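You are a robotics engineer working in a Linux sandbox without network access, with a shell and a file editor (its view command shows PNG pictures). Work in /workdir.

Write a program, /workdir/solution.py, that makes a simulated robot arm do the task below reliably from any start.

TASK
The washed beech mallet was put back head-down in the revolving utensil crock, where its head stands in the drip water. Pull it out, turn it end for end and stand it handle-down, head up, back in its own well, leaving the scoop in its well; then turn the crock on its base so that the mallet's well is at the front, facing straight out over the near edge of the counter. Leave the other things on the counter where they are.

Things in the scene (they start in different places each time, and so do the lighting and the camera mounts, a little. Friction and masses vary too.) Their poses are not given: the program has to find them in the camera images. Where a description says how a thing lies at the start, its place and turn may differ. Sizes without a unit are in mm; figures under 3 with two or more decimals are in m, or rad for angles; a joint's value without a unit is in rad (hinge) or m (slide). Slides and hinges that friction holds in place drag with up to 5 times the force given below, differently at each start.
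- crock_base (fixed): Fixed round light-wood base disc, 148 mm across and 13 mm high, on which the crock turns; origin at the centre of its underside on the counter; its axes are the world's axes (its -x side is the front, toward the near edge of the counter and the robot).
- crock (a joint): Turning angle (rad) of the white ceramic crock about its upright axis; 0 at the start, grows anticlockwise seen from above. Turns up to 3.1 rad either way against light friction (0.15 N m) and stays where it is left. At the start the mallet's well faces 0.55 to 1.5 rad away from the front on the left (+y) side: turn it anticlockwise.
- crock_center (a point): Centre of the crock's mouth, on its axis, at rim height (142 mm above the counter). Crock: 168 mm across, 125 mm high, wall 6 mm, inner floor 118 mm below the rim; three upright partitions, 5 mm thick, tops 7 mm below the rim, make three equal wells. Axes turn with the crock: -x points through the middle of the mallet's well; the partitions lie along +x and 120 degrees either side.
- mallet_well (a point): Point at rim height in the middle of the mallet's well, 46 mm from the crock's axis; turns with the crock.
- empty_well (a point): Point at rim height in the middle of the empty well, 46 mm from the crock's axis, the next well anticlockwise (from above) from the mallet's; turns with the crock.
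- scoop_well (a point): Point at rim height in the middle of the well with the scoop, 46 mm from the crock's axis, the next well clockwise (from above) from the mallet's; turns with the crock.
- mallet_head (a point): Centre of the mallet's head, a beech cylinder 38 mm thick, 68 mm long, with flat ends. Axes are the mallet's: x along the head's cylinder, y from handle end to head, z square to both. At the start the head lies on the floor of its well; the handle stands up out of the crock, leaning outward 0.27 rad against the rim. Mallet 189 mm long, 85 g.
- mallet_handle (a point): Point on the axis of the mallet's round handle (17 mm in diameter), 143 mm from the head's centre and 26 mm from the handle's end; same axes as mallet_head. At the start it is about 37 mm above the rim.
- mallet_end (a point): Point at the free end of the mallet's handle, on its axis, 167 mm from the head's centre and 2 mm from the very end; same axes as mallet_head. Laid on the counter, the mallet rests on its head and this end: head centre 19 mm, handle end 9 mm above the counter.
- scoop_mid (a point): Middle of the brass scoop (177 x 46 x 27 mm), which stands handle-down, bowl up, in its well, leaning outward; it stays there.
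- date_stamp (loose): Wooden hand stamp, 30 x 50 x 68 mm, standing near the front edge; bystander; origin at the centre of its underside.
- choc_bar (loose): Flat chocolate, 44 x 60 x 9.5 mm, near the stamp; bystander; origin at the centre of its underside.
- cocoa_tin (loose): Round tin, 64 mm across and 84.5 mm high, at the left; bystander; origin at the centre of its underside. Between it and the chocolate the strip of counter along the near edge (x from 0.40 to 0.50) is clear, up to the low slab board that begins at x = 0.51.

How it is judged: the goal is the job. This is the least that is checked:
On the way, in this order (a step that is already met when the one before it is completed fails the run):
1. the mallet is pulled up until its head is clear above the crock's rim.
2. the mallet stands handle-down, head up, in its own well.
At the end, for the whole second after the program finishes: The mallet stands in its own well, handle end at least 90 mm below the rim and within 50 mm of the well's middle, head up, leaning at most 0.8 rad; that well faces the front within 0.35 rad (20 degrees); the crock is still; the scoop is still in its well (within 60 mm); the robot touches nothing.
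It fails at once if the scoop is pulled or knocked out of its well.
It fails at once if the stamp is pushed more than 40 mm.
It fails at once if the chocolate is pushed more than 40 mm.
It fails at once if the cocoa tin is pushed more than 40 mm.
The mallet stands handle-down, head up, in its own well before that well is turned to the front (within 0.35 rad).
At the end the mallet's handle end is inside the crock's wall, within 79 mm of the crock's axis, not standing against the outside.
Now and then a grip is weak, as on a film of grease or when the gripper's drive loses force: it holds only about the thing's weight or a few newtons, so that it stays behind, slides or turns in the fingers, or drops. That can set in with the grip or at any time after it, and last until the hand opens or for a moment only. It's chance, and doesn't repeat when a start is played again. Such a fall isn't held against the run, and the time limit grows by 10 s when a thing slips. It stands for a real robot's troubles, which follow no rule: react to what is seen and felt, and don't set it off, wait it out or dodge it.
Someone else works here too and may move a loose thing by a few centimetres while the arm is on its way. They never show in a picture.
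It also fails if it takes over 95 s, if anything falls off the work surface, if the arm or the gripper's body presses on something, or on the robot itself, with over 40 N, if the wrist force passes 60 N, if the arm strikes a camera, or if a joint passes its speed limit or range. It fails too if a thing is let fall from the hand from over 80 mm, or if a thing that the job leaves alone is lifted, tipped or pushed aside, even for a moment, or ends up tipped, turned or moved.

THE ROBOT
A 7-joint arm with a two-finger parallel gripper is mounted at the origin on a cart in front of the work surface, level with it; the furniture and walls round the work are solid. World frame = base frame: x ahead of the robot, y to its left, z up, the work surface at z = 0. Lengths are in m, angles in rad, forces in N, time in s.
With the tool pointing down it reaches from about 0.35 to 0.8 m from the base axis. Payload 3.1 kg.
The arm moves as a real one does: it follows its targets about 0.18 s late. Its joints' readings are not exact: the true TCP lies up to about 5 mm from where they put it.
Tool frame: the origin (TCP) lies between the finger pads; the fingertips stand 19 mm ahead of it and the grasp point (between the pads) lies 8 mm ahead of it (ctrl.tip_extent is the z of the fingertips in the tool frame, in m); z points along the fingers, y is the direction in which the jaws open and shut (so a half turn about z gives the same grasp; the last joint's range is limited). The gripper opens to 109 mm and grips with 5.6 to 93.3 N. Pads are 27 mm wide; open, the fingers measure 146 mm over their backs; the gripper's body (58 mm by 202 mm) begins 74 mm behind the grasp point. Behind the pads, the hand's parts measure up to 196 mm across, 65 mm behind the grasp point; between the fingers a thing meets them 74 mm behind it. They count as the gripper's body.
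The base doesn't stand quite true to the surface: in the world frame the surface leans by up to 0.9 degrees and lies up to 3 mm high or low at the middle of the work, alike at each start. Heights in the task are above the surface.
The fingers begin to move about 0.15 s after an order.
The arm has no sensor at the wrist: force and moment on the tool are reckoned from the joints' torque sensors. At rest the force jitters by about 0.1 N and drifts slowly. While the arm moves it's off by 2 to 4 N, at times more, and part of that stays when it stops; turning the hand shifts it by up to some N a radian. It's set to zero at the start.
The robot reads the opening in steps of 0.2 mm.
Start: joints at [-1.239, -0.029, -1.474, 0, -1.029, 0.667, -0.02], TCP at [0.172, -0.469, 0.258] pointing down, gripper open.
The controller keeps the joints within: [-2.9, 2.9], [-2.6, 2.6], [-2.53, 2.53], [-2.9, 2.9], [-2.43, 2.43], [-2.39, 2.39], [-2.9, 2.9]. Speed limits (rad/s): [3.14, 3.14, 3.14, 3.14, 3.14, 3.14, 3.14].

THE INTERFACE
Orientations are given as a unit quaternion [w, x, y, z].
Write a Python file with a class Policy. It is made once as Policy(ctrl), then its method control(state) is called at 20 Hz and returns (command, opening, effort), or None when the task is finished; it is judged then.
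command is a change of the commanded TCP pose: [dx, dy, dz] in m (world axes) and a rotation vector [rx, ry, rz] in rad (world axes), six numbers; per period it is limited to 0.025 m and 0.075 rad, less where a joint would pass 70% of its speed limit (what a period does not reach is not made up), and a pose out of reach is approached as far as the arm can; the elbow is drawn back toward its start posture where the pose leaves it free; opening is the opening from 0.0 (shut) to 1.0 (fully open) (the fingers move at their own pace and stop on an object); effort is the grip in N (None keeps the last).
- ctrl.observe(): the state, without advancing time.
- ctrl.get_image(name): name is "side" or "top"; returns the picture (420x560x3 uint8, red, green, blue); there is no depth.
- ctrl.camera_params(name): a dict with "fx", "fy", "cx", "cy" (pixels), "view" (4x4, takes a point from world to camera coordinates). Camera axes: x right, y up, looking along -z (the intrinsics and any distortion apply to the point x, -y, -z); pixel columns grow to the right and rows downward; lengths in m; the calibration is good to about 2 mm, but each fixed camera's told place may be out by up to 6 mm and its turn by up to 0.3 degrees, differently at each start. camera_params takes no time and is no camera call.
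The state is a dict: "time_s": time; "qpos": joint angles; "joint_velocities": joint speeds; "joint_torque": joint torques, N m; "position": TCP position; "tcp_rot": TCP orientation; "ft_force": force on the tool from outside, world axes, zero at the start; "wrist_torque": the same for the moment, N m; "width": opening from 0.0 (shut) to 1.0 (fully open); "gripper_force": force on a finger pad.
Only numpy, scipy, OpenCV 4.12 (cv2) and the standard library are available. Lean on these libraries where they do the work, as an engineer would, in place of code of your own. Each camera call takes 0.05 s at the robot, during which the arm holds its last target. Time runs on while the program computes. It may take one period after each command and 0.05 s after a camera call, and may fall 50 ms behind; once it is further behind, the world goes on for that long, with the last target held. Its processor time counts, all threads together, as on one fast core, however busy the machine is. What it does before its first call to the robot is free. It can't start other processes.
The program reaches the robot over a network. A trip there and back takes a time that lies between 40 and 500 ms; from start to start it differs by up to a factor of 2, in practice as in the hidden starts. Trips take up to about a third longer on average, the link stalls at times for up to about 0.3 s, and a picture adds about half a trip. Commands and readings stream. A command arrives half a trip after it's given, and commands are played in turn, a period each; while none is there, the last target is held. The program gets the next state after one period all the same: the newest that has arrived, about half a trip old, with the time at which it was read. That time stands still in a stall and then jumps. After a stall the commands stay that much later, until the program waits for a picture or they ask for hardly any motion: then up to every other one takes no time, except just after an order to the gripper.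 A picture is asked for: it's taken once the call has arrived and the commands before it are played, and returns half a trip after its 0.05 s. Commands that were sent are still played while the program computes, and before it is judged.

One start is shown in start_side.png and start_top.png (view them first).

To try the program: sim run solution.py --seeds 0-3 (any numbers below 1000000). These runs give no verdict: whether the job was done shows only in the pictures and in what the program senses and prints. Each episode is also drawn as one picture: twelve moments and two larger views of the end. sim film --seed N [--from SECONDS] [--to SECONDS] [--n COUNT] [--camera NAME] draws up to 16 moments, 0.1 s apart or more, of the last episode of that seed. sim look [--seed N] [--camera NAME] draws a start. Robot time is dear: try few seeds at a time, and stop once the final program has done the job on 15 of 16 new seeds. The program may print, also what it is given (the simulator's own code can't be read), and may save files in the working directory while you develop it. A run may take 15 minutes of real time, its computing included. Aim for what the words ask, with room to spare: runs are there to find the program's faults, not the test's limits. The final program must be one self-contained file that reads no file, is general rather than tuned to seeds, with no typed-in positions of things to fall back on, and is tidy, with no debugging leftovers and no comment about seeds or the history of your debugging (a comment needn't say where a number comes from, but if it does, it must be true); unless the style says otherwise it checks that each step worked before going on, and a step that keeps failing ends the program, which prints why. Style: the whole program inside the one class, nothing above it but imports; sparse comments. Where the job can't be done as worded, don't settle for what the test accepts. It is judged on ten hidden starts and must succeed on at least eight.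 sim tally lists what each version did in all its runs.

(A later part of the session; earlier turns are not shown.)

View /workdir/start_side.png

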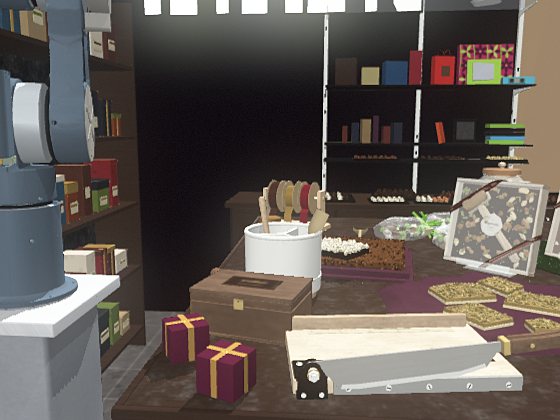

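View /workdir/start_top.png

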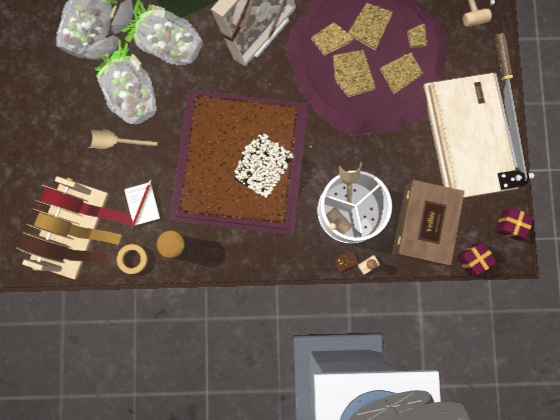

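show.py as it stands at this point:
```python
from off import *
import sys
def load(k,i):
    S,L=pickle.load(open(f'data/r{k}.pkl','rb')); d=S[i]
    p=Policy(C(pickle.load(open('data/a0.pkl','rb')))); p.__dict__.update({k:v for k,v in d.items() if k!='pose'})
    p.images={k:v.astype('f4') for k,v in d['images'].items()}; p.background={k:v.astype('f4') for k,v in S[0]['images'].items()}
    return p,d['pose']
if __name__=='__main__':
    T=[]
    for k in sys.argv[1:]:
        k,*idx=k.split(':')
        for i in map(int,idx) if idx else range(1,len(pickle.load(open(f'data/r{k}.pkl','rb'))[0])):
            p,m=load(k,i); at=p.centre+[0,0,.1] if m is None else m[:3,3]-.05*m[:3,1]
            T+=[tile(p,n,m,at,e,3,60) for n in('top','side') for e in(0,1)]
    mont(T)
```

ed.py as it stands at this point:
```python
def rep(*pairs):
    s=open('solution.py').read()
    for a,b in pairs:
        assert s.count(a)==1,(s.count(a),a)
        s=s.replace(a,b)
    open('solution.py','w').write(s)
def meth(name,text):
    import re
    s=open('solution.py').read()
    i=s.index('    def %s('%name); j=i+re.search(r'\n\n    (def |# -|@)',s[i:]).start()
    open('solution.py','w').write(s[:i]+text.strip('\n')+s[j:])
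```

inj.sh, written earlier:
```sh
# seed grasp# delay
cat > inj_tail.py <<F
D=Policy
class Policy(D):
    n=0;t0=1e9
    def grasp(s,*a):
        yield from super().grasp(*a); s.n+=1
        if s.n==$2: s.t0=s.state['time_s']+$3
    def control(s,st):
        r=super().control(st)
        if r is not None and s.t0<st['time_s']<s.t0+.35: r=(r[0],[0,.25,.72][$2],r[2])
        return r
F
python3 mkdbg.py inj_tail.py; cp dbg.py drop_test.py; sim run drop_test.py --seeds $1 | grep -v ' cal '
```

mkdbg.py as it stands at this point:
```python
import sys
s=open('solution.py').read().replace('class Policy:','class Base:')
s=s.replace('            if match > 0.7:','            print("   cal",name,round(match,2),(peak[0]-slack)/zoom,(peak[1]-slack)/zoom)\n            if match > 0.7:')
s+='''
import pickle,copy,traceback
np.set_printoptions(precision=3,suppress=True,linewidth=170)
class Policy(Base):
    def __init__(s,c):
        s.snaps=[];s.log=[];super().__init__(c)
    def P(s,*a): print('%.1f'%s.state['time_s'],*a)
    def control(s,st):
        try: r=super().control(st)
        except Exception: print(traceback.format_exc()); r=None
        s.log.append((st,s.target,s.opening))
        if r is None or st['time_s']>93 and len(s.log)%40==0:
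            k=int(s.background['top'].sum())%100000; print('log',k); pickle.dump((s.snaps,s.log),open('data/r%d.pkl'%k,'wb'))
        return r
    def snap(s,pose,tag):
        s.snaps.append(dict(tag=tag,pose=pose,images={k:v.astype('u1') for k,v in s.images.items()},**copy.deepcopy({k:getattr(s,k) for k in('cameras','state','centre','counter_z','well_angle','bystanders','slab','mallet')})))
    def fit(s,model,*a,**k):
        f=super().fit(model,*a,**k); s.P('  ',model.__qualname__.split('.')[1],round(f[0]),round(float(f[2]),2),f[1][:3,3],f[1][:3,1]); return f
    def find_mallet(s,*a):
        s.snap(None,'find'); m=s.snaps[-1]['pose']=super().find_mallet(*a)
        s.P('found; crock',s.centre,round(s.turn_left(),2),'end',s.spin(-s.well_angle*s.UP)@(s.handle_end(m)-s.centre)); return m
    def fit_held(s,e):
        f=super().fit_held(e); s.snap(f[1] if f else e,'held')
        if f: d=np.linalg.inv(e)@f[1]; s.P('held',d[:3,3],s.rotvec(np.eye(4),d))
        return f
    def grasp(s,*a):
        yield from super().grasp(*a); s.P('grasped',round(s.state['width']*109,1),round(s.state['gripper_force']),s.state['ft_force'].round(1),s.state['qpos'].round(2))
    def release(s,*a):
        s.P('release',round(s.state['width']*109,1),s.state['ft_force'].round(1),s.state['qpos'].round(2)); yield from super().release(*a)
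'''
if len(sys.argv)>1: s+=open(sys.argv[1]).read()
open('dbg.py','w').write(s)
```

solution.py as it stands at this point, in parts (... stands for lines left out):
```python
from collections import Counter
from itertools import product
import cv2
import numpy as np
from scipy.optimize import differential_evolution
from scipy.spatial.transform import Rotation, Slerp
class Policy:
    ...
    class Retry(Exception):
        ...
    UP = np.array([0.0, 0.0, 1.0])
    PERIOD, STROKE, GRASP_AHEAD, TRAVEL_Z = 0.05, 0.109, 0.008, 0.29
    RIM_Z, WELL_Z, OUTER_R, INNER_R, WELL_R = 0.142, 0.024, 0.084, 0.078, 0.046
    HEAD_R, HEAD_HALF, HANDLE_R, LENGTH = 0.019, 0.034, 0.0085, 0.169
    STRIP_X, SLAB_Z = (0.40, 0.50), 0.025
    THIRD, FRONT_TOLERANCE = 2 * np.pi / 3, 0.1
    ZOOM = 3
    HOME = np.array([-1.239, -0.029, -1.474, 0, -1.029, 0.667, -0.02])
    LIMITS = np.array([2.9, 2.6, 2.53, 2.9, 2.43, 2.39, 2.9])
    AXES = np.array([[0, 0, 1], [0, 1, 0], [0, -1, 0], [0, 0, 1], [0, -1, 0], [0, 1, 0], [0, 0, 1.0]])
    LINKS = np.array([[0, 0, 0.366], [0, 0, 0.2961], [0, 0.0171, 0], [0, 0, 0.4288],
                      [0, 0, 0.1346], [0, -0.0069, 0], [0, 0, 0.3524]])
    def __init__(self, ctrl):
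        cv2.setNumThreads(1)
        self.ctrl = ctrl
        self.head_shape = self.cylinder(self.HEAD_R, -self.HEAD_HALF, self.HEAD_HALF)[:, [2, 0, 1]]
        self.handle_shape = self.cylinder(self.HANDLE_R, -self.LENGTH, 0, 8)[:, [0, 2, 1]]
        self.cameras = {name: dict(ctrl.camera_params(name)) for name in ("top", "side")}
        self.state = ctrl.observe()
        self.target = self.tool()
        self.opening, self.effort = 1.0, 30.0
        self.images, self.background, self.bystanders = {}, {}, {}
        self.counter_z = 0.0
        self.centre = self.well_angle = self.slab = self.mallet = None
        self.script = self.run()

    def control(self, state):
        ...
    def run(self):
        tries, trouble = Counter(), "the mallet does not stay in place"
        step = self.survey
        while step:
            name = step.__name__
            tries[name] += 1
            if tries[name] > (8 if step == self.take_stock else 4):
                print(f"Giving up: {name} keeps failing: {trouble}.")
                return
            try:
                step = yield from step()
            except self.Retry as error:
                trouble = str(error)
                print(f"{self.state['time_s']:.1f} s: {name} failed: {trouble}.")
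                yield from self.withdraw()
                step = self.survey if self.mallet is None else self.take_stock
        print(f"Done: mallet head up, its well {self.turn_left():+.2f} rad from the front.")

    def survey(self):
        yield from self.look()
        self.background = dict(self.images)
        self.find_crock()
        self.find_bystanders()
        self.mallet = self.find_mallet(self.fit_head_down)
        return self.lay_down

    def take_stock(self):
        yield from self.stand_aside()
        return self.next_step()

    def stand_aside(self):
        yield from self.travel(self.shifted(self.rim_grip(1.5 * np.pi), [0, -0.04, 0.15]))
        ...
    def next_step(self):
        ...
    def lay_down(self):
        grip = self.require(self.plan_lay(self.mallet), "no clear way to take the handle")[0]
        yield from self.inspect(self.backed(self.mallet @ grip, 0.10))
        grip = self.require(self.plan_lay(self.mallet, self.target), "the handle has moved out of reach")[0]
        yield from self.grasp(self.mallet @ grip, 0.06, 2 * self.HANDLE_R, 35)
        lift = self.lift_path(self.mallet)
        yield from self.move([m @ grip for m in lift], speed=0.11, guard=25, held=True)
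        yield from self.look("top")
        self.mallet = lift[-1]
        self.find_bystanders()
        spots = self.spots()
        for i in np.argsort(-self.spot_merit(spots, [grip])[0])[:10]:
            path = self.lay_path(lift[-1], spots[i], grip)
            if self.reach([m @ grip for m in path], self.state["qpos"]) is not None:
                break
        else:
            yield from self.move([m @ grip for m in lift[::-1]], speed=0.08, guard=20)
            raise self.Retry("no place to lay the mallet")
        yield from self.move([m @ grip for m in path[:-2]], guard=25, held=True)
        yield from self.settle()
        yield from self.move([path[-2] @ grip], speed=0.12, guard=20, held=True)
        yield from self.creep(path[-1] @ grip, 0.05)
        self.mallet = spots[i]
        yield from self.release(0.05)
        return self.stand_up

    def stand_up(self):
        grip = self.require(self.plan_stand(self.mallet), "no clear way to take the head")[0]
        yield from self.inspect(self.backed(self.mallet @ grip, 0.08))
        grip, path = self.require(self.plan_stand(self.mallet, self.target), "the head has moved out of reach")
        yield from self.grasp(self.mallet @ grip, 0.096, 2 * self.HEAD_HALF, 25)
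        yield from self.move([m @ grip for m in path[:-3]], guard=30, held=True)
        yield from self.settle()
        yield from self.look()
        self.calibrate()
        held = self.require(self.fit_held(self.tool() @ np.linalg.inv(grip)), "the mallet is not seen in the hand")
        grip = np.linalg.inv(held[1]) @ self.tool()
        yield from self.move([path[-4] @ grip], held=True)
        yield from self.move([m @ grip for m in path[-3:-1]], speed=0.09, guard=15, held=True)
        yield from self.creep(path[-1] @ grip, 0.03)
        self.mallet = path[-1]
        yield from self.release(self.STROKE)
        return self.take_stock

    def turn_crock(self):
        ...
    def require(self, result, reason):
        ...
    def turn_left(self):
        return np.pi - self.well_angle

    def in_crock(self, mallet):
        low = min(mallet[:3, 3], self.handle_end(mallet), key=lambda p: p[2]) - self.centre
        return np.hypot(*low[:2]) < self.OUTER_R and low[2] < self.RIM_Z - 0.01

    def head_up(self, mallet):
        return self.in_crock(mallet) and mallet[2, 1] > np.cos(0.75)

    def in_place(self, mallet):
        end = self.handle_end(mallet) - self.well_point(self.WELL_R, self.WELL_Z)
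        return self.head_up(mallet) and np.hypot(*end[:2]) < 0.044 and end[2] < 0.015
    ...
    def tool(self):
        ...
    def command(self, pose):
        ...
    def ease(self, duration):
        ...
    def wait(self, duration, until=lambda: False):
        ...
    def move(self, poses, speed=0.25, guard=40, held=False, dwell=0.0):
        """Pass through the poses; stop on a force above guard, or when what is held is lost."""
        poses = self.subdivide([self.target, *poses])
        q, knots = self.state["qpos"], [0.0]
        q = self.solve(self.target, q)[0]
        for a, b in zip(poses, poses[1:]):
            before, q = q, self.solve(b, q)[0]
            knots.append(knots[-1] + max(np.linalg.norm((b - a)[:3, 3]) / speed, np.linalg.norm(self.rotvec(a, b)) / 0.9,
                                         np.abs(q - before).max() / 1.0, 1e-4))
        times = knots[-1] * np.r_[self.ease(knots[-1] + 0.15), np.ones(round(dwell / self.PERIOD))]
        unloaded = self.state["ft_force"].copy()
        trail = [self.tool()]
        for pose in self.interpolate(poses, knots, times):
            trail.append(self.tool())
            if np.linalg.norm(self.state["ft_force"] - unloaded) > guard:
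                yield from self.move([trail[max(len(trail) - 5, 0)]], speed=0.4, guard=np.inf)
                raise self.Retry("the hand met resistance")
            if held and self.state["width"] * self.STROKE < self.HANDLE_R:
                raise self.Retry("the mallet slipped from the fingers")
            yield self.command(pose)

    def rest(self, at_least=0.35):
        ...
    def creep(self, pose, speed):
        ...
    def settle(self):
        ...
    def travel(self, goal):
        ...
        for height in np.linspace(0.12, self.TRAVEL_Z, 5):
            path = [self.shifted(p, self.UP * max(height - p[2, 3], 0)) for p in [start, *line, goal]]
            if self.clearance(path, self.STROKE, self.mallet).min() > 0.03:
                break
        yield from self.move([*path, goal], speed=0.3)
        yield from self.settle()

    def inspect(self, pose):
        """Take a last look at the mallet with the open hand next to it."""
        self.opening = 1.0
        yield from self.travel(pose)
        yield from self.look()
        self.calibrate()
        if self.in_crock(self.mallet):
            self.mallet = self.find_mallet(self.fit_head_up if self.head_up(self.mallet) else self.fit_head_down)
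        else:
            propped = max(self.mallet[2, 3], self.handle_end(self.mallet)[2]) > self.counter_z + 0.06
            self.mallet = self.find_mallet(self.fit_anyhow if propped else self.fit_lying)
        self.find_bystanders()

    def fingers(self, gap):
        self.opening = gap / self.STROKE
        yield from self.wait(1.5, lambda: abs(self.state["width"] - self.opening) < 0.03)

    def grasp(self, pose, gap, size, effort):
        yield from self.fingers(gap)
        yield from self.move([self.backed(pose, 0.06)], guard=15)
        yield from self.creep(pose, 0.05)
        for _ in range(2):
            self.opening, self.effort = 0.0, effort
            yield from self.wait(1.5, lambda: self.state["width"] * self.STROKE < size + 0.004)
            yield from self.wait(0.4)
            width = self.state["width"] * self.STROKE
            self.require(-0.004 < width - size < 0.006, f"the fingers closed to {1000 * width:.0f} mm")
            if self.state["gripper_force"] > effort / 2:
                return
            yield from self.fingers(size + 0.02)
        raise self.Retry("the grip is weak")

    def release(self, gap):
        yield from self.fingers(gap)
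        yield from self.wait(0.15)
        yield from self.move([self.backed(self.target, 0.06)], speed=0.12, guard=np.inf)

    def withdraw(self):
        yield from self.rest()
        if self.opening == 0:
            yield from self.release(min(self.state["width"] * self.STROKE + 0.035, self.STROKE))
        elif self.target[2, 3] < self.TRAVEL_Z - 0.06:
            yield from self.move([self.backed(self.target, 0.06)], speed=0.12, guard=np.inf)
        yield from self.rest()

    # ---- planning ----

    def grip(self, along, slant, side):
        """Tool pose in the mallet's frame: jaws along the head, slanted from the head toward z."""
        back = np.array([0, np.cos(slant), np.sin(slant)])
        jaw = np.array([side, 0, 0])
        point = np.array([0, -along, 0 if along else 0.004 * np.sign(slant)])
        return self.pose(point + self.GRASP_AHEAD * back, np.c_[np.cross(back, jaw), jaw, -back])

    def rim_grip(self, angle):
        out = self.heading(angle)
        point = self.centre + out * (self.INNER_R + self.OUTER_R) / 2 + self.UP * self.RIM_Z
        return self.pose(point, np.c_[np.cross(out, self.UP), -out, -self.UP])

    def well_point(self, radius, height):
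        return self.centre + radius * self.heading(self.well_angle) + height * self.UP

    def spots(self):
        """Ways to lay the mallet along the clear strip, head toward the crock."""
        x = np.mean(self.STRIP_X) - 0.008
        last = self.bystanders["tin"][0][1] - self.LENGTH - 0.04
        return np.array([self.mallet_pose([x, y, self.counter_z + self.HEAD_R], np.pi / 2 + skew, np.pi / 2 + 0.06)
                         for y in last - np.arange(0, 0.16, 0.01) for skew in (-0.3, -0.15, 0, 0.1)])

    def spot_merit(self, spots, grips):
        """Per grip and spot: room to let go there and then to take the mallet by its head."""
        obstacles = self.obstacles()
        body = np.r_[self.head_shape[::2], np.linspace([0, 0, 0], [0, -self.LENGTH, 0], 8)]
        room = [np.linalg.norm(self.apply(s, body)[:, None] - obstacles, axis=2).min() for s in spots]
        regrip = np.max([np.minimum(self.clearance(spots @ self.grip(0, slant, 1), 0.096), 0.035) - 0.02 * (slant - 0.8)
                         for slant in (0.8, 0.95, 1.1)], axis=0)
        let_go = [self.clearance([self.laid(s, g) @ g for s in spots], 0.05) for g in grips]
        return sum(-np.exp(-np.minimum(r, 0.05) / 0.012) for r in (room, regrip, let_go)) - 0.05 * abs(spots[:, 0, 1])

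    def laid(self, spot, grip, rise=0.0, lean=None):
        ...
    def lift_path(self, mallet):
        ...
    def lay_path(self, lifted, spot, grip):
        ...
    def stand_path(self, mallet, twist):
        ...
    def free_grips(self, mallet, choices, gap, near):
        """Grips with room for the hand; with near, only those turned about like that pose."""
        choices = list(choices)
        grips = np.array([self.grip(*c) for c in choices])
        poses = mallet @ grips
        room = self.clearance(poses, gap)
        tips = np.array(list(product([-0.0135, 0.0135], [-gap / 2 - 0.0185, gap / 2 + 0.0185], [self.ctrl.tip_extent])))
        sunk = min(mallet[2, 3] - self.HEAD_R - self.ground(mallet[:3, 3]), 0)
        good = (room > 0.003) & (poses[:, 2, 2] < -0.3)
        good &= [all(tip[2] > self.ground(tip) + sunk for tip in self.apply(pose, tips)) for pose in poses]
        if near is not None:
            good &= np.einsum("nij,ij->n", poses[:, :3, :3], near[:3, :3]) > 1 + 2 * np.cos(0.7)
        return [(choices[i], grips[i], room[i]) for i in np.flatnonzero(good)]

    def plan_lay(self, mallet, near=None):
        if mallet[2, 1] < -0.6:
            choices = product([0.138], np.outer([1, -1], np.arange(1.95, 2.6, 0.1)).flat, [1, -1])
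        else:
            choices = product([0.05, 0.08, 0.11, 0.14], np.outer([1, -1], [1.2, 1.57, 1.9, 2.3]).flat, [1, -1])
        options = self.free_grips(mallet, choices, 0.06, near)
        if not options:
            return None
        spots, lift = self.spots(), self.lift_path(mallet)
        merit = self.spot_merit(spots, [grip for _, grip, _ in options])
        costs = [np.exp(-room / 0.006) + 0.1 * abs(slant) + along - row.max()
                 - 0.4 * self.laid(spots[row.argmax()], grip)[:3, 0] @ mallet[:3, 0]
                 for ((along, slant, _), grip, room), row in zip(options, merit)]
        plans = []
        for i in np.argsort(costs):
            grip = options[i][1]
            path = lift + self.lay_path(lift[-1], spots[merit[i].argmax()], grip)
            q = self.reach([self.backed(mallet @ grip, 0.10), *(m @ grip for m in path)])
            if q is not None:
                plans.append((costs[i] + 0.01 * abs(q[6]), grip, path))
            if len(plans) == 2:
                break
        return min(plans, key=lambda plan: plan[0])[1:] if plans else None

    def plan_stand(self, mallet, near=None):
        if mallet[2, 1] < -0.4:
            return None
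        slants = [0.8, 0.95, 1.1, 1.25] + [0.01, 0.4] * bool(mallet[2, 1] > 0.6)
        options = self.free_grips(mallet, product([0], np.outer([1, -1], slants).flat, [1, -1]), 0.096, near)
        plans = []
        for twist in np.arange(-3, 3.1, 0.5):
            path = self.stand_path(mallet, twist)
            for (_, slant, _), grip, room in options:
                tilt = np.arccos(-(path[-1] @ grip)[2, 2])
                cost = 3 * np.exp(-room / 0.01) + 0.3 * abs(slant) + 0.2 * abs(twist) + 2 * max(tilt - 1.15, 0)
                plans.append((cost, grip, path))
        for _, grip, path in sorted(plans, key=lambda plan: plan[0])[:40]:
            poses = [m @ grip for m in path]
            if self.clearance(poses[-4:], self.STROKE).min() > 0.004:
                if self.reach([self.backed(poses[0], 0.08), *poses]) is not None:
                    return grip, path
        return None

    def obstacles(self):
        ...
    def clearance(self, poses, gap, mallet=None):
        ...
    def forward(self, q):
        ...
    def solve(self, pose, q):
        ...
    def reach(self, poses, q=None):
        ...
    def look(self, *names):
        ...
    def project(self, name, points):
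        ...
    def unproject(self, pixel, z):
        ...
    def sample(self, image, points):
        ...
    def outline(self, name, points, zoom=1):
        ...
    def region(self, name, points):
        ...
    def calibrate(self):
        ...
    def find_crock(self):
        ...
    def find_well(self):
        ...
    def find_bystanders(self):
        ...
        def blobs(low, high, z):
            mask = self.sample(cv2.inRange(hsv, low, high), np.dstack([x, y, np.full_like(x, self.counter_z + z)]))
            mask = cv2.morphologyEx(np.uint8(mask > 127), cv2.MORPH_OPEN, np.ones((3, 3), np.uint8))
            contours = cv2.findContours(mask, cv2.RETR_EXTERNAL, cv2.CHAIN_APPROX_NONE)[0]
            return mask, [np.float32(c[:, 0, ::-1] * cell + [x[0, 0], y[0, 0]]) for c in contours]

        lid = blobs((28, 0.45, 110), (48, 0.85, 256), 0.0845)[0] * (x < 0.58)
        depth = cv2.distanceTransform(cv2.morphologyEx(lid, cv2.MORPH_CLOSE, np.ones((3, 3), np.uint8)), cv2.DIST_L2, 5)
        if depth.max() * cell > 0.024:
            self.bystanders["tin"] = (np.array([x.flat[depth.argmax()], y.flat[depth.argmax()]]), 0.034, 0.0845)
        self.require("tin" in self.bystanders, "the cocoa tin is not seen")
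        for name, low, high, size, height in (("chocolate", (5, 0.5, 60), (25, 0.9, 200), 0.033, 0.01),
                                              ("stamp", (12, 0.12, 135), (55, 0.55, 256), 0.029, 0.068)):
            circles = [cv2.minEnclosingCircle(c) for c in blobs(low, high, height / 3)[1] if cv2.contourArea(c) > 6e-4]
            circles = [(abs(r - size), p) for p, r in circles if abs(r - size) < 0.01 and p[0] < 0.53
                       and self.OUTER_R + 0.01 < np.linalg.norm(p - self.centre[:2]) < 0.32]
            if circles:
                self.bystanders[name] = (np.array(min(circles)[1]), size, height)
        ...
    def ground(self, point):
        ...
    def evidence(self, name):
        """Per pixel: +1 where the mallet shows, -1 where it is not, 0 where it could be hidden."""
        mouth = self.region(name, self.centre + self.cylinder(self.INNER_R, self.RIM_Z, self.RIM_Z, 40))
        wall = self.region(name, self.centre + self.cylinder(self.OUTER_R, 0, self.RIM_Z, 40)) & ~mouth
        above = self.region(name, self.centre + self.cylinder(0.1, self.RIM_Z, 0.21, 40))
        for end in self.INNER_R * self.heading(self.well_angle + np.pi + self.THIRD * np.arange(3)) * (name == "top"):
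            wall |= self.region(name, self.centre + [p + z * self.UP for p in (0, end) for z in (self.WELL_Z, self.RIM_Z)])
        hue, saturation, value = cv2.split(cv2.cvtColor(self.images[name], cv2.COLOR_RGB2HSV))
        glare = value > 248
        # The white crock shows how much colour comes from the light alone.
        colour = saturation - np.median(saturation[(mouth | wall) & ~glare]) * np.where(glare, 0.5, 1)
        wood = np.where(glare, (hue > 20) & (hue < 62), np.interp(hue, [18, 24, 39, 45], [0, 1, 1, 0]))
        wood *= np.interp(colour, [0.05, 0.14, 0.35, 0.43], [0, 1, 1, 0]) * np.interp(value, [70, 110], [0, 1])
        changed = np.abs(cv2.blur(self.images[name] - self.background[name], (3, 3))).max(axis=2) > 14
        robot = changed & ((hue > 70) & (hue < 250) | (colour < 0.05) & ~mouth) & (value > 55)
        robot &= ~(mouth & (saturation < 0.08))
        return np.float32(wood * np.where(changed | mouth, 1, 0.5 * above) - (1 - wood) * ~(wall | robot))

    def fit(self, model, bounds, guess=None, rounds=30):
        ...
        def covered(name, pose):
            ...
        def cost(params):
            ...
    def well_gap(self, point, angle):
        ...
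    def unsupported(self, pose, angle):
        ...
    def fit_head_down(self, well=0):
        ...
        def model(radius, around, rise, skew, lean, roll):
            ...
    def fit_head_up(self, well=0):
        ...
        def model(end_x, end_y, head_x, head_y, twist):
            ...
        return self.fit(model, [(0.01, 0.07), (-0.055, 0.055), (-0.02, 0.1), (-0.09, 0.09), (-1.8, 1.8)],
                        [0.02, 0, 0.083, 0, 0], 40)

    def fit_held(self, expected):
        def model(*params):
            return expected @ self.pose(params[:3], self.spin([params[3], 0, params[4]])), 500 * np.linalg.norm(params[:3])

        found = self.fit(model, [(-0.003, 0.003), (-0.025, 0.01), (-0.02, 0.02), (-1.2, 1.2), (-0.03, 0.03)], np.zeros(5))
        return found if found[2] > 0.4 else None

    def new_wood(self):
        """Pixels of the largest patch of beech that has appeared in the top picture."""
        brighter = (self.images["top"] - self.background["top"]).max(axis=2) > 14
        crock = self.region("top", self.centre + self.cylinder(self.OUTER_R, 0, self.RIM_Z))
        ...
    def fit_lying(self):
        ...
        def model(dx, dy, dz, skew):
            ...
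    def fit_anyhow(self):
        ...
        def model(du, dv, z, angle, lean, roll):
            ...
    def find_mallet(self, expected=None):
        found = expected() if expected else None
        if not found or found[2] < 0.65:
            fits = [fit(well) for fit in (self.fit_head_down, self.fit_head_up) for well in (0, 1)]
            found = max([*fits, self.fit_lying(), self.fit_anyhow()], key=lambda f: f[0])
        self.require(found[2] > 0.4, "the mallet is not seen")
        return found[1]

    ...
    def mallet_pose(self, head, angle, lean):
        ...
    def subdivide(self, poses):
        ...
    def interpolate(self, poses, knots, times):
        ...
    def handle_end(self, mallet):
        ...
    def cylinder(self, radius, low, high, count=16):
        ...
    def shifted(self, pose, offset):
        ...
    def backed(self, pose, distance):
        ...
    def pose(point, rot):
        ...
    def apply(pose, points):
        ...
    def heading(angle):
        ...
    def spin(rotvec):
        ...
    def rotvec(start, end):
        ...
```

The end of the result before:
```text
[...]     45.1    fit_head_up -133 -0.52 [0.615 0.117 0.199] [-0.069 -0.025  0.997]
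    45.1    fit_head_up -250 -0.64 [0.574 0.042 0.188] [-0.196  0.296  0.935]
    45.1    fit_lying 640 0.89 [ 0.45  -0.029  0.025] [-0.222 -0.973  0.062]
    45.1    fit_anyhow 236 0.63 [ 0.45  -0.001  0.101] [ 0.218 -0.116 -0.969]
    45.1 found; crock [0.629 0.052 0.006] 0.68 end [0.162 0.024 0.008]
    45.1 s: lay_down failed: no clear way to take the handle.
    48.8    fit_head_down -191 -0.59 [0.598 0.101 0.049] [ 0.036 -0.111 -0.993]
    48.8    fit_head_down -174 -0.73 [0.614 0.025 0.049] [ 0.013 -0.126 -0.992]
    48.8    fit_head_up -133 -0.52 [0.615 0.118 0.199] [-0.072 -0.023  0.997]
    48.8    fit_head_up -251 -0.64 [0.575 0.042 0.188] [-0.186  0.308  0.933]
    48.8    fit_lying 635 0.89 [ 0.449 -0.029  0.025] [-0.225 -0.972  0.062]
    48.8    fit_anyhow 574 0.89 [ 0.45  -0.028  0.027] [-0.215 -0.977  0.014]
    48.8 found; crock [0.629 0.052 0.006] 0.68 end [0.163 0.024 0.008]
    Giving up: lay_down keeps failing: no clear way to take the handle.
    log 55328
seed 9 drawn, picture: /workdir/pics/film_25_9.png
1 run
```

```bash
cd /workdir; python3 show.py 75524:1:2 27952:3 55328:4; python3 -c "
from show import *
for k,i in((27952,3),(55328,4)): print(load(k,i)[0].bystanders,load(k,1)[0].bystanders)"; sim tally
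```

View /workdir/m.png

```text
{'tin': (array([0.462, 0.516]), 0.034, 0.0845), 'chocolate': (array([0.474, 0.07 ]), 0.033, 0.01), 'stamp': (array([ 0.448, -0.026]), 0.029, 0.068)} {'tin': (array([0.46, 0.51]), 0.034, 0.0845), 'chocolate': (array([0.475, 0.066]), 0.033, 0.01), 'stamp': (array([ 0.45 , -0.029]), 0.029, 0.068)}
{'tin': (array([0.494, 0.536]), 0.034, 0.0845), 'chocolate': (array([0.418, 0.088]), 0.033, 0.01), 'stamp': (array([ 0.46, -0.16]), 0.029, 0.068)} {'tin': (array([0.5  , 0.538]), 0.034, 0.0845), 'chocolate': (array([0.425, 0.092]), 0.033, 0.01), 'stamp': (array([0.421, 0.019]), 0.029, 0.068)}
version 1, grab.py: 2 runs, on seeds 0-1; peak wrist force 0 N, highest fall 0 mm, largest shift of a thing to be left alone 0 mm
version 2, grab.py: 10 runs, on seeds 2-11; peak wrist force 0 N, highest fall 0 mm, largest shift of a thing to be left alone 0 mm
version 3, probe.py: 1 runs, on seeds 0; peak wrist force 2 N, highest fall 0 mm, largest shift of a thing to be left alone 0 mm
version 4, dbg.py: 1 runs, on seeds 0; peak wrist force 9 N, highest fall 5 mm, largest shift of a thing to be left alone 0 mm
version 5, dbg.py: 4 runs, on seeds 1-4; peak wrist force 54 N, highest fall 7 mm, largest shift of a thing to be left alone 0 mm
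version 6, dbg.py: 4 runs, on seeds 2,7-8,11; peak wrist force 23 N, highest fall 5 mm, largest shift of a thing to be left alone 0 mm
version 7, drop_test.py: 1 runs, on seeds 5; peak wrist force 8 N, highest fall 128 mm, largest shift of a thing to be left alone 0 mm
version 8, drop_test.py: 1 runs, on seeds 6; peak wrist force 5 N, highest fall 24 mm, largest shift of a thing to be left alone 0 mm
version 9, drop_test.py: 1 runs, on seeds 9; peak wrist force 6 N, highest fall 93 mm, largest shift of a thing to be left alone 1 mm
The program as it stands hasn't run.
```

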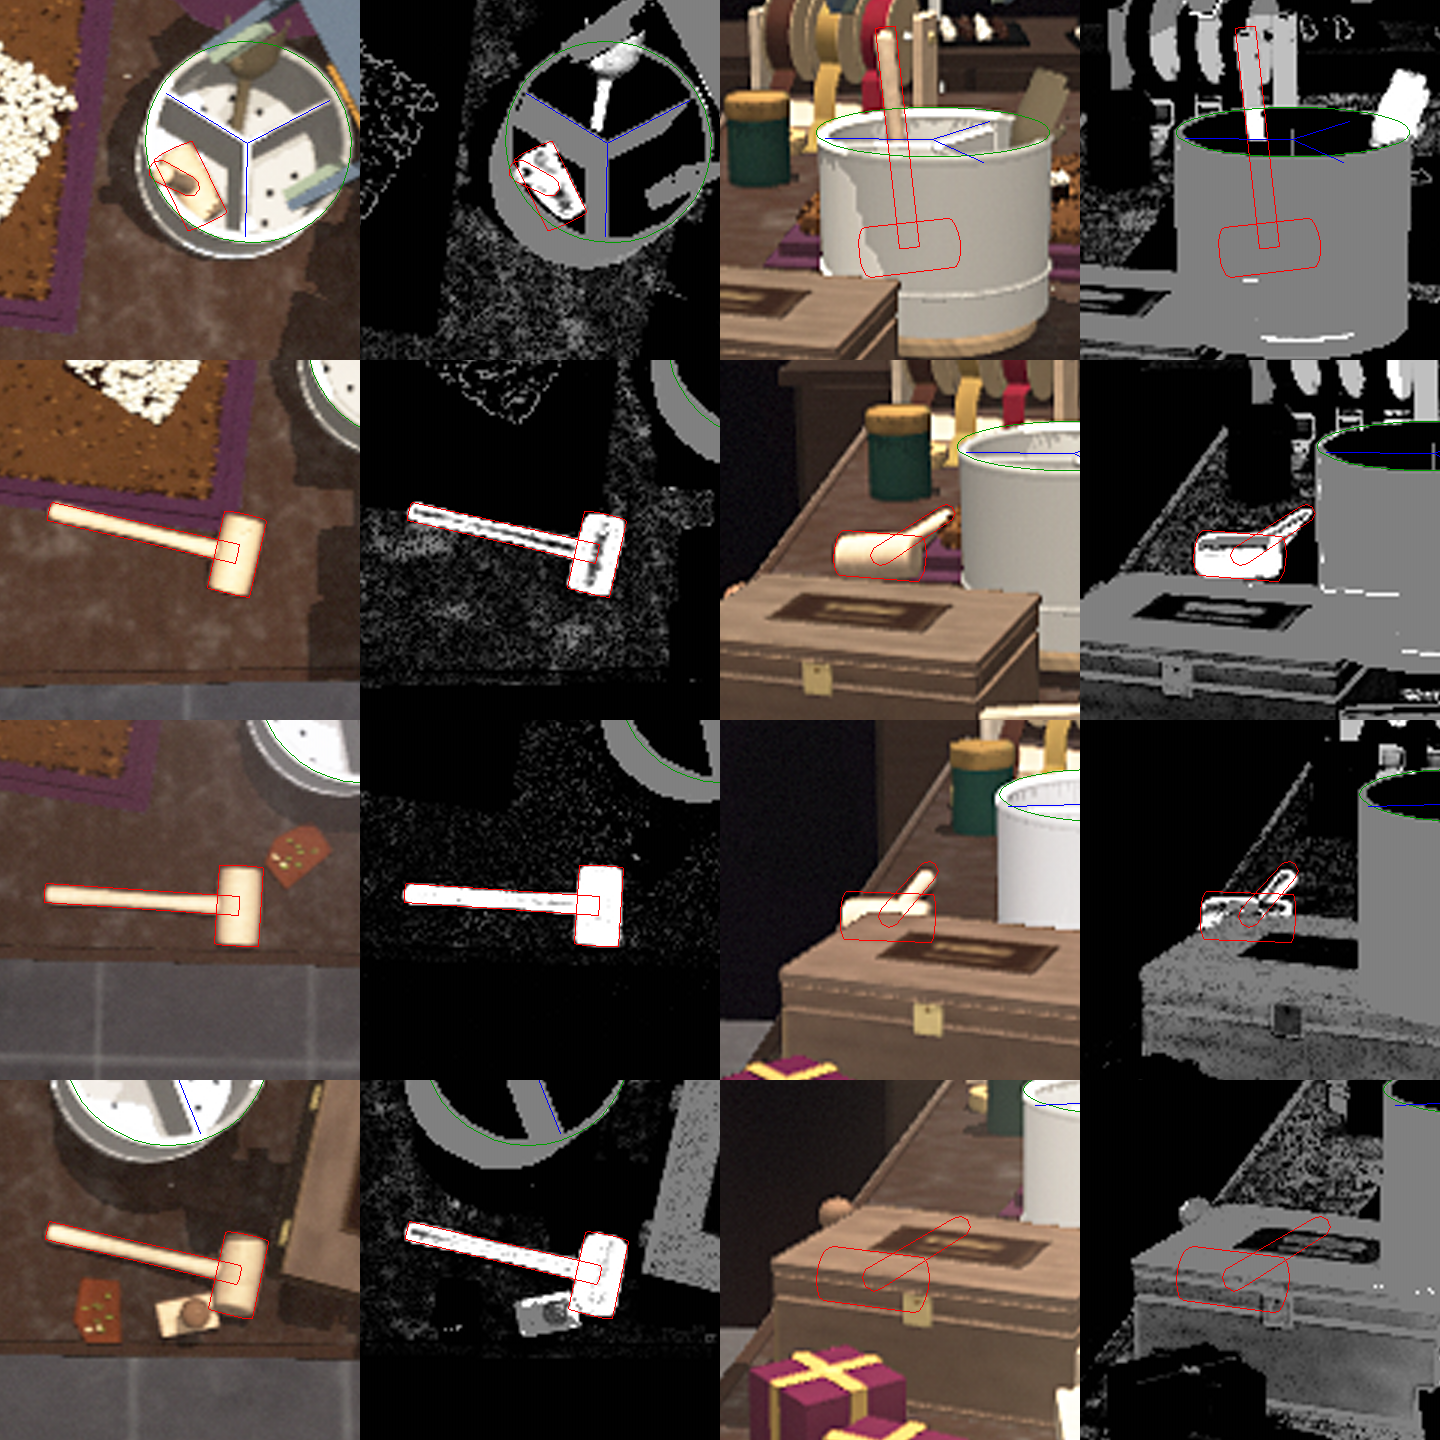

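```bash
cd /workdir; python3 - <<'E'
from ed import *
meth('grip','''
    def grip(self, along, slant, side, raised):
        """Tool pose in the mallet's frame: jaws along the head, slanted from the head toward z."""
        back = np.array([0, np.cos(slant), np.sin(slant)])
        jaw = np.array([side, 0, 0])
        point = np.array([0, -along, raised * np.sign(slant)])
        return self.pose(point + self.GRASP_AHEAD * back, np.c_[np.cross(back, jaw), jaw, -back])
''')
meth('inspect','''
    def inspect(self, pose):
        """Take a last look at the mallet with the open hand next to it, unless the arm then hides it."""
        self.opening = 1.0
        yield from self.travel(pose)
        yield from self.look()
        self.calibrate()
        if self.in_crock(self.mallet):
            self.mallet = self.find_mallet(self.fit_head_up if self.head_up(self.mallet) else self.fit_head_down)
        elif np.abs(self.evidence("top")[self.region("top", self.apply(self.mallet, self.head_shape))]).mean() > 0.4:
            self.mallet = self.find_mallet(self.fit_lying if self.lies_low(self.mallet) else self.fit_anyhow)
        self.find_bystanders()
''')
meth('withdraw','''
    def withdraw(self):
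        """Get clear after a failed step; a mallet still held high goes back the way it came."""
        yield from self.rest()
        if self.carried is not None and self.holding():
            mallet = self.tool() @ np.linalg.inv(self.carried)
            if min(mallet[2, 3], self.handle_end(mallet)[2]) > self.counter_z + 0.06:
                yield from self.move(self.route[::-1], speed=0.12, guard=25)
                yield from self.rest()
        if self.opening == 0:
            yield from self.release(min(self.state["width"] * self.STROKE + 0.035, self.STROKE))
        elif self.target[2, 3] < self.TRAVEL_Z - 0.06:
            yield from self.move([self.backed(self.target, 0.06)], speed=0.12, guard=np.inf)

    def holding(self):
        return self.state["width"] * self.STROKE > self.HANDLE_R

    def carry(self, path, **limits):
        poses = [mallet @ self.carried for mallet in path]
        self.route.append(self.target)
        yield from self.move(poses, held=True, **limits)
        self.route += poses

    def touch_down(self):
        """Sink until the fingertips meet the surface, then ease off it."""
        unloaded = self.state["ft_force"][2]
        for _ in range(20):
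            if self.state["ft_force"][2] > unloaded + 5:
                break
            yield self.command(self.shifted(self.target, -0.0005 * self.UP))
        yield from self.rest()
        yield from self.creep(self.shifted(self.tool(), 0.0015 * self.UP), 0.03)
''')
rep(("if held and self.state[\"width\"] * self.STROKE < self.HANDLE_R:","if held and not self.holding():"),
("""                yield from self.withdraw()
                step = self.survey if self.mallet is None else self.take_stock""","""                step = self.survey if self.mallet is None else self.recover"""),
("(8 if step == self.take_stock else 4)","(8 if step == self.recover else 4)"),
("""    def take_stock(self):""","""    def recover(self):
        yield from self.withdraw()
        return (yield from self.take_stock())

    def take_stock(self):"""),
("""                yield from self.move(self.route[::-1], speed=0.12, guard=25)""","""                route, self.route = self.route[::-1], self.route[:1]
                yield from self.move(route, speed=0.12, guard=25)"""),
("self.centre = self.well_angle = self.slab = self.mallet = None","self.centre = self.well_angle = self.slab = self.mallet = None\n        self.carried, self.route = None, []"),
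("""        yield from self.grasp(self.mallet @ grip, 0.06, 2 * self.HANDLE_R, 35)
        lift = self.lift_path(self.mallet)
        yield from self.move([m @ grip for m in lift], speed=0.11, guard=25, held=True)
""","""        yield from self.grasp(self.mallet @ grip, self.HANDLE_GAP, 2 * self.HANDLE_R, 35, self.lies_low(self.mallet))
        self.carried = grip
        lift = self.lift_path(self.mallet)
        yield from self.carry(lift[1:], speed=0.11, guard=25)
"""),
("""            yield from self.move([m @ grip for m in lift[::-1]], speed=0.08, guard=20)
""",""),
("self.move([m @ grip for m in path[:-2]], guard=25, held=True)","self.carry(path[:-2], guard=25)"),
("self.move([path[-2] @ grip], speed=0.12, guard=20, held=True)","self.carry(path[-2:-1], speed=0.12, guard=20)"),
("self.release(0.05)","self.release(self.HANDLE_GAP)"),
("""0.096, 2 * self.HEAD_HALF, 25)
        yield from self.move([m @ grip for m in path[:-3]], guard=30, held=True)
""","""self.HEAD_GAP, 2 * self.HEAD_HALF, 25)
        self.carried = grip
        yield from self.carry(path[1:-3], speed=0.2, guard=30)
"""),
("""        held = self.require(self.fit_held(self.tool() @ np.linalg.inv(grip)), "the mallet is not seen in the hand")
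        grip = np.linalg.inv(held[1]) @ self.tool()
        yield from self.move([path[-4] @ grip], held=True)
        yield from self.move([m @ grip for m in path[-3:-1]], speed=0.09, guard=15, held=True)
        yield from self.creep(path[-1] @ grip, 0.03)
""","""        _, held, agreement = self.fit_held(self.tool() @ np.linalg.inv(grip))
        self.require(agreement > 0.3, "the mallet is not seen in the hand")
        self.carried = np.linalg.inv(held) @ self.tool()
        yield from self.carry(path[-4:-3])
        yield from self.carry(path[-3:-1], speed=0.09, guard=15)
        yield from self.creep(path[-1] @ self.carried, 0.03)
"""),
("""        found = self.fit(model, [(-0.003, 0.003), (-0.025, 0.01), (-0.02, 0.02), (-1.2, 1.2), (-0.03, 0.03)], np.zeros(5))
        return found if found[2] > 0.4 else None""","""        return self.fit(model, [(-0.003, 0.003), (-0.025, 0.01), (-0.02, 0.02), (-0.9, 0.9), (-0.03, 0.03)], np.zeros(5))"""),
("def grasp(self, pose, gap, size, effort):","def grasp(self, pose, gap, size, effort, on_surface=False):"),
("""        yield from self.creep(pose, 0.05)
""","""        yield from self.creep(pose, 0.05)
        if on_surface:
            yield from self.touch_down()
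"""),
("""    def release(self, gap):
""","""    def release(self, gap):
        self.carried, self.route = None, []
"""),
("    ZOOM = 3\n","    HANDLE_GAP, HEAD_GAP = 0.046, 0.096\n    ZOOM = 3\n"),
("self.grip(0, slant, 1), 0.096), 0.035) - 0.02 * (slant - 0.8)\n                         for","self.grip(0, slant, 1, 0.004), self.HEAD_GAP), 0.035)\n                         - 0.02 * (slant - 0.8) for"),
("for s in spots], 0.05)","for s in spots], self.HANDLE_GAP)"),
("np.arange(1.95, 2.6, 0.1)).flat, [1, -1])","np.arange(1.95, 2.6, 0.1)).flat, [1, -1], [0])"),
("[1.2, 1.57, 1.9, 2.3]).flat, [1, -1])","[1.2, 1.57, 1.9, 2.2, 2.45]).flat,\n                              [1, -1], [0, 0.005, 0.009])"),
("""        options = self.free_grips(mallet, choices, 0.06, near)
""","""        options = self.free_grips(mallet, choices, self.HANDLE_GAP, near)
        options = list({option[0][:3]: option for option in reversed(options)}.values())
"""),
("for ((along, slant, _), grip, room), row","for ((along, slant, _, _), grip, room), row"),
("0.1 * abs(slant) + along","0.1 * abs(abs(slant) - 2) + along"),
("""        options = self.free_grips(mallet, product([0], np.outer([1, -1], slants).flat, [1, -1]), 0.096, near)
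""","""        choices = product([0], np.outer([1, -1], slants).flat, [1, -1], [0.004, 0.01])
        options = self.free_grips(mallet, choices, self.HEAD_GAP, near)
"""),
("""        options = list({option[0][:3]: option for option in reversed(options)}.values())
""",""),
("""        return [(choices[i], grips[i], room[i]) for i in np.flatnonzero(good)]""",
"""        least_raised = {choices[i][:3]: (choices[i], grips[i], room[i]) for i in np.flatnonzero(good)[::-1]}
        return list(least_raised.values())"""),
("for (_, slant, _), grip, room in options","for (_, slant, _, _), grip, room in options"),
("glare = value > 248","glare = value > 235"),("(hue < 62)","(hue < 68)"),
("""                       and self.OUTER_R + 0.01 < np.linalg.norm(p - self.centre[:2]) < 0.32]
""","""                       and self.OUTER_R + 0.01 < np.linalg.norm(p - self.centre[:2]) < 0.32
                       and (name not in self.bystanders or np.linalg.norm(p - self.bystanders[name][0]) < 0.07)]
"""),
("found[2] < 0.65","found[2] < 0.6"),
)
E
python3 - <<'E'
from show import *
for k,i in((27952,3),(55328,4)):
    p,m=load(k,i); p.bystanders=load(k,1)[0].bystanders; t=time.time()
    for pl in (p.plan_stand(m),p.plan_lay(m)): print(pl and (pl[0][:3,2:].T.ravel(),p.clearance([m@pl[0]],.046)),time.time()-t)
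for i in(0,1,2): p,m=load(75524,i); print((p.fit_head_down() if i<2 else p.fit_lying())[::2])
E
bash inj.sh 6 2 1.5; bash inj.sh 9 2 3.3;  bash inj.sh 10 1 1.7
```

```text
None 0.436460018157959
(array([-0.   ,  0.323, -0.946,  0.   , -0.053,  0.008]), array([0.056], dtype=float32)) 0.4373435974121094
None 0.07705926895141602
None 0.07708263397216797
(np.float64(281.3433364074254), np.float32(0.68333393))
(np.float64(268.4252915904583), np.float32(0.60522485))
(np.float64(696.6764364674889), np.float32(0.7671011))
seed 6: ran (8.65 s, 0.78 s of it while the program computed)
  peaks (forces smoothed over 0.04 s; joint_speed as a share of its limit): {'wrist_N': 0.63, 'joint_speed': 0.27}
  printed:
    0.0    fit_head_down 374 0.86 [0.582 0.067 0.049] [ 0.176 -0.205 -0.963]
    0.0 found; crock [0.61  0.035 0.006] 0.85 end [ 0.088 -0.001  0.206]
    6.5    fit_head_down 331 0.76 [0.581 0.07  0.048] [ 0.188 -0.215 -0.958]
    6.5 found; crock [0.608 0.039 0.005] 0.85 end [ 0.089 -0.     0.205]
    Traceback (most recent call last):
      File "/workdir/drop_test.py", line 848, in control
        try: r=super().control(st)
               ~~~~~~~~~~~~~~~^^^^
      File "/workdir/drop_test.py", line 51, in control
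        return next(self.script, None)
      File "/workdir/drop_test.py", line 65, in run
        step = yield from step()
               ^^^^^^^^^^^^^^^^^
      File "/workdir/drop_test.py", line 104, in lay_down
        yield from self.grasp(self.mallet @ grip, self.HANDLE_GAP, 2 * self.HANDLE_R, 35, self.lies_low(self.mallet))
                                                                                          ^^^^^^^^^^^^^
    AttributeError: 'Policy' object has no attribute 'lies_low'
    
    log 27952
seed 6 drawn, picture: /workdir/pics/film_26_6.png
1 run
seed 9: ran (7.3 s, 1.13 s of it while the program computed)
  peaks (forces smoothed over 0.04 s; joint_speed as a share of its limit): {'wrist_N': 1.18, 'joint_speed': 0.32}
  printed:
    0.0    fit_head_down 363 0.72 [0.601 0.077 0.048] [ 0.277 -0.106 -0.955]
    0.0 found; crock [0.635 0.054 0.005] 0.68 end [0.089 0.019 0.204]
    5.1    fit_head_down 514 0.78 [0.595 0.077 0.048] [ 0.21  -0.165 -0.964]
    5.1 found; crock [0.629 0.052 0.005] 0.68 end [0.088 0.003 0.206]
    Traceback (most recent call last):
      File "/workdir/drop_test.py", line 848, in control
        try: r=super().control(st)
               ~~~~~~~~~~~~~~~^^^^
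      File "/workdir/drop_test.py", line 51, in control
        return next(self.script, None)
      File "/workdir/drop_test.py", line 65, in run
        step = yield from step()
               ^^^^^^^^^^^^^^^^^
      File "/workdir/drop_test.py", line 104, in lay_down
        yield from self.grasp(self.mallet @ grip, self.HANDLE_GAP, 2 * self.HANDLE_R, 35, self.lies_low(self.mallet))
                                                                                          ^^^^^^^^^^^^^
    AttributeError: 'Policy' object has no attribute 'lies_low'
    
    log 55328
seed 9 drawn, picture: /workdir/pics/film_27_9.png
1 run
seed 10: ran (8.97 s, 0.82 s of it while the program computed)
  peaks (forces smoothed over 0.04 s; joint_speed as a share of its limit): {'wrist_N': 0.72, 'joint_speed': 0.26}
  printed:
    0.0    fit_head_down 365 0.87 [0.62  0.069 0.052] [ 0.192 -0.187 -0.963]
    0.0 found; crock [0.65  0.037 0.009] 0.84 end [0.089 0.004 0.206]
    6.7    fit_head_down 357 0.73 [0.623 0.068 0.049] [ 0.197 -0.205 -0.959]
    6.7 found; crock [0.65  0.037 0.006] 0.84 end [0.089 0.002 0.205]
    Traceback (most recent call last):
      File "/workdir/drop_test.py", line 848, in control
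        try: r=super().control(st)
               ~~~~~~~~~~~~~~~^^^^
      File "/workdir/drop_test.py", line 51, in control
        return next(self.script, None)
      File "/workdir/drop_test.py", line 65, in run
        step = yield from step()
               ^^^^^^^^^^^^^^^^^
      File "/workdir/drop_test.py", line 104, in lay_down
        yield from self.grasp(self.mallet @ grip, self.HANDLE_GAP, 2 * self.HANDLE_R, 35, self.lies_low(self.mallet))
                                                                                          ^^^^^^^^^^^^^
    AttributeError: 'Policy' object has no attribute 'lies_low'
    
    log 44696
seed 10 drawn, picture: /workdir/pics/film_28_10.png
1 run
```

```bash
cd /workdir; python3 - <<'E'
from ed import *
rep(("    def head_up(self, mallet):","""    def lies_low(self, mallet):
        return max(mallet[2, 3], self.handle_end(mallet)[2]) < self.counter_z + 0.06

    def head_up(self, mallet):"""))
E
sed -i 's/f=super().fit_held(e); s.snap(f\[1\] if f else e/f=super().fit_held(e); s.snap(f[1]/' mkdbg.py
cat > chk.py <<'E'
from show import *
import re
p,m=load(27952,3); s=open('solution.py').read()
print('undefined',{a for a in re.findall(r'self\.(\w+)',s) if not hasattr(p,a)},'unused',[a for a in re.findall(r'    def (\w+)',s) if s.count(a)<2])
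E
python3 chk.py; python3 - <<'E'
from show import *
from itertools import product
p,m=load(55328,4); p.bystanders=load(55328,1)[0].bystanders
for c,g,r in p.free_grips(m,product([0.05, 0.08, 0.11, 0.14],[1.2, 1.57, 1.9, 2.2, 2.45],[1],[0,.005,.009]),.046,None): print(c,r)
for al in (.05,.08,.11,.14,.15): print([p.clearance([m@p.grip(al,s,1,.009)],.046)[0].round(3) for s in(1.2, 1.57, 1.9, 2.2, 2.45)])
p,m=load(27952,3)
for c,g,r in p.free_grips(m,product([0],[.8,.95,1.1,1.25],[1],[.004,.01]),.096,None): print(c,r)
print([p.clearance([m@p.grip(0,s,1,.01)],.096)[0].round(3) for s in(.8,.95,1.1,1.25)])
E
```

```text
Traceback (most recent call last):
  File "/workdir/chk.py", line 3, in <module>
    p,m=load(27952,3); s=open('solution.py').read()
        ~~~~^^^^^^^^^
  File "/workdir/show.py", line 4, in load
    S,L=pickle.load(open(f'data/r{k}.pkl','rb')); d=S[i]
                                                    ~^^^
IndexError: list index out of range
Traceback (most recent call last):
  File "<stdin>", line 3, in <module>
  File "/workdir/show.py", line 4, in load
    S,L=pickle.load(open(f'data/r{k}.pkl','rb')); d=S[i]
                                                    ~^^^
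IndexError: list index out of range
```

```bash
cd /workdir; grep -c "def lies_low" solution.py; sed -i 's/load(27952,3)/load(75524,1)/' chk.py; python3 chk.py; cat > t2.py <<'E'
from show import *
from itertools import product
p,_=load(55328,1); m=p.mallet_pose([.449,-.029,.025],np.arctan2(.972,.226),np.pi/2+.062)
for c,g,r in p.free_grips(m,product([0.05, 0.08, 0.11, 0.14],[1.2, 1.57, 1.9, 2.2, 2.45],[1],[0,.005,.009]),.046,None): print(c,r)
for al in (.05,.08,.11,.14,.15): print(np.array([p.clearance([m@p.grip(al,s,1,.009)],.046)[0] for s in(1.2, 1.57, 1.9, 2.2, 2.45)]))
print(p.plan_lay(m) is not None)
p,_=load(27952,1); m=p.mallet_pose([.432,.124,.024],np.arctan2(.997,.047),np.pi/2+.062)
for c,g,r in p.free_grips(m,product([0],[.8,.95,1.1,1.25],[1,-1],[.004,.01]),.096,None): print(c,r,p.reach([p.backed(m@g,.08)]),[p.reach([x@g for x in p.stand_path(m,0)[:k]]) is not None for k in range(1,9)])
print(np.array([p.clearance([m@p.grip(0,s,1,.01)],.096)[0] for s in(.8,.95,1.1,1.25)]),p.plan_stand(m) is not None)
E
python3 t2.py
```

```text
1
undefined set() unused ['__init__']
[0. 0. 0. 0. 0.]
[0. 0. 0. 0. 0.]
[0. 0. 0. 0. 0.]
[0. 0. 0. 0. 0.]
[0.    0.    0.    0.002 0.003]
False
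[0. 0. 0. 0.] False
```

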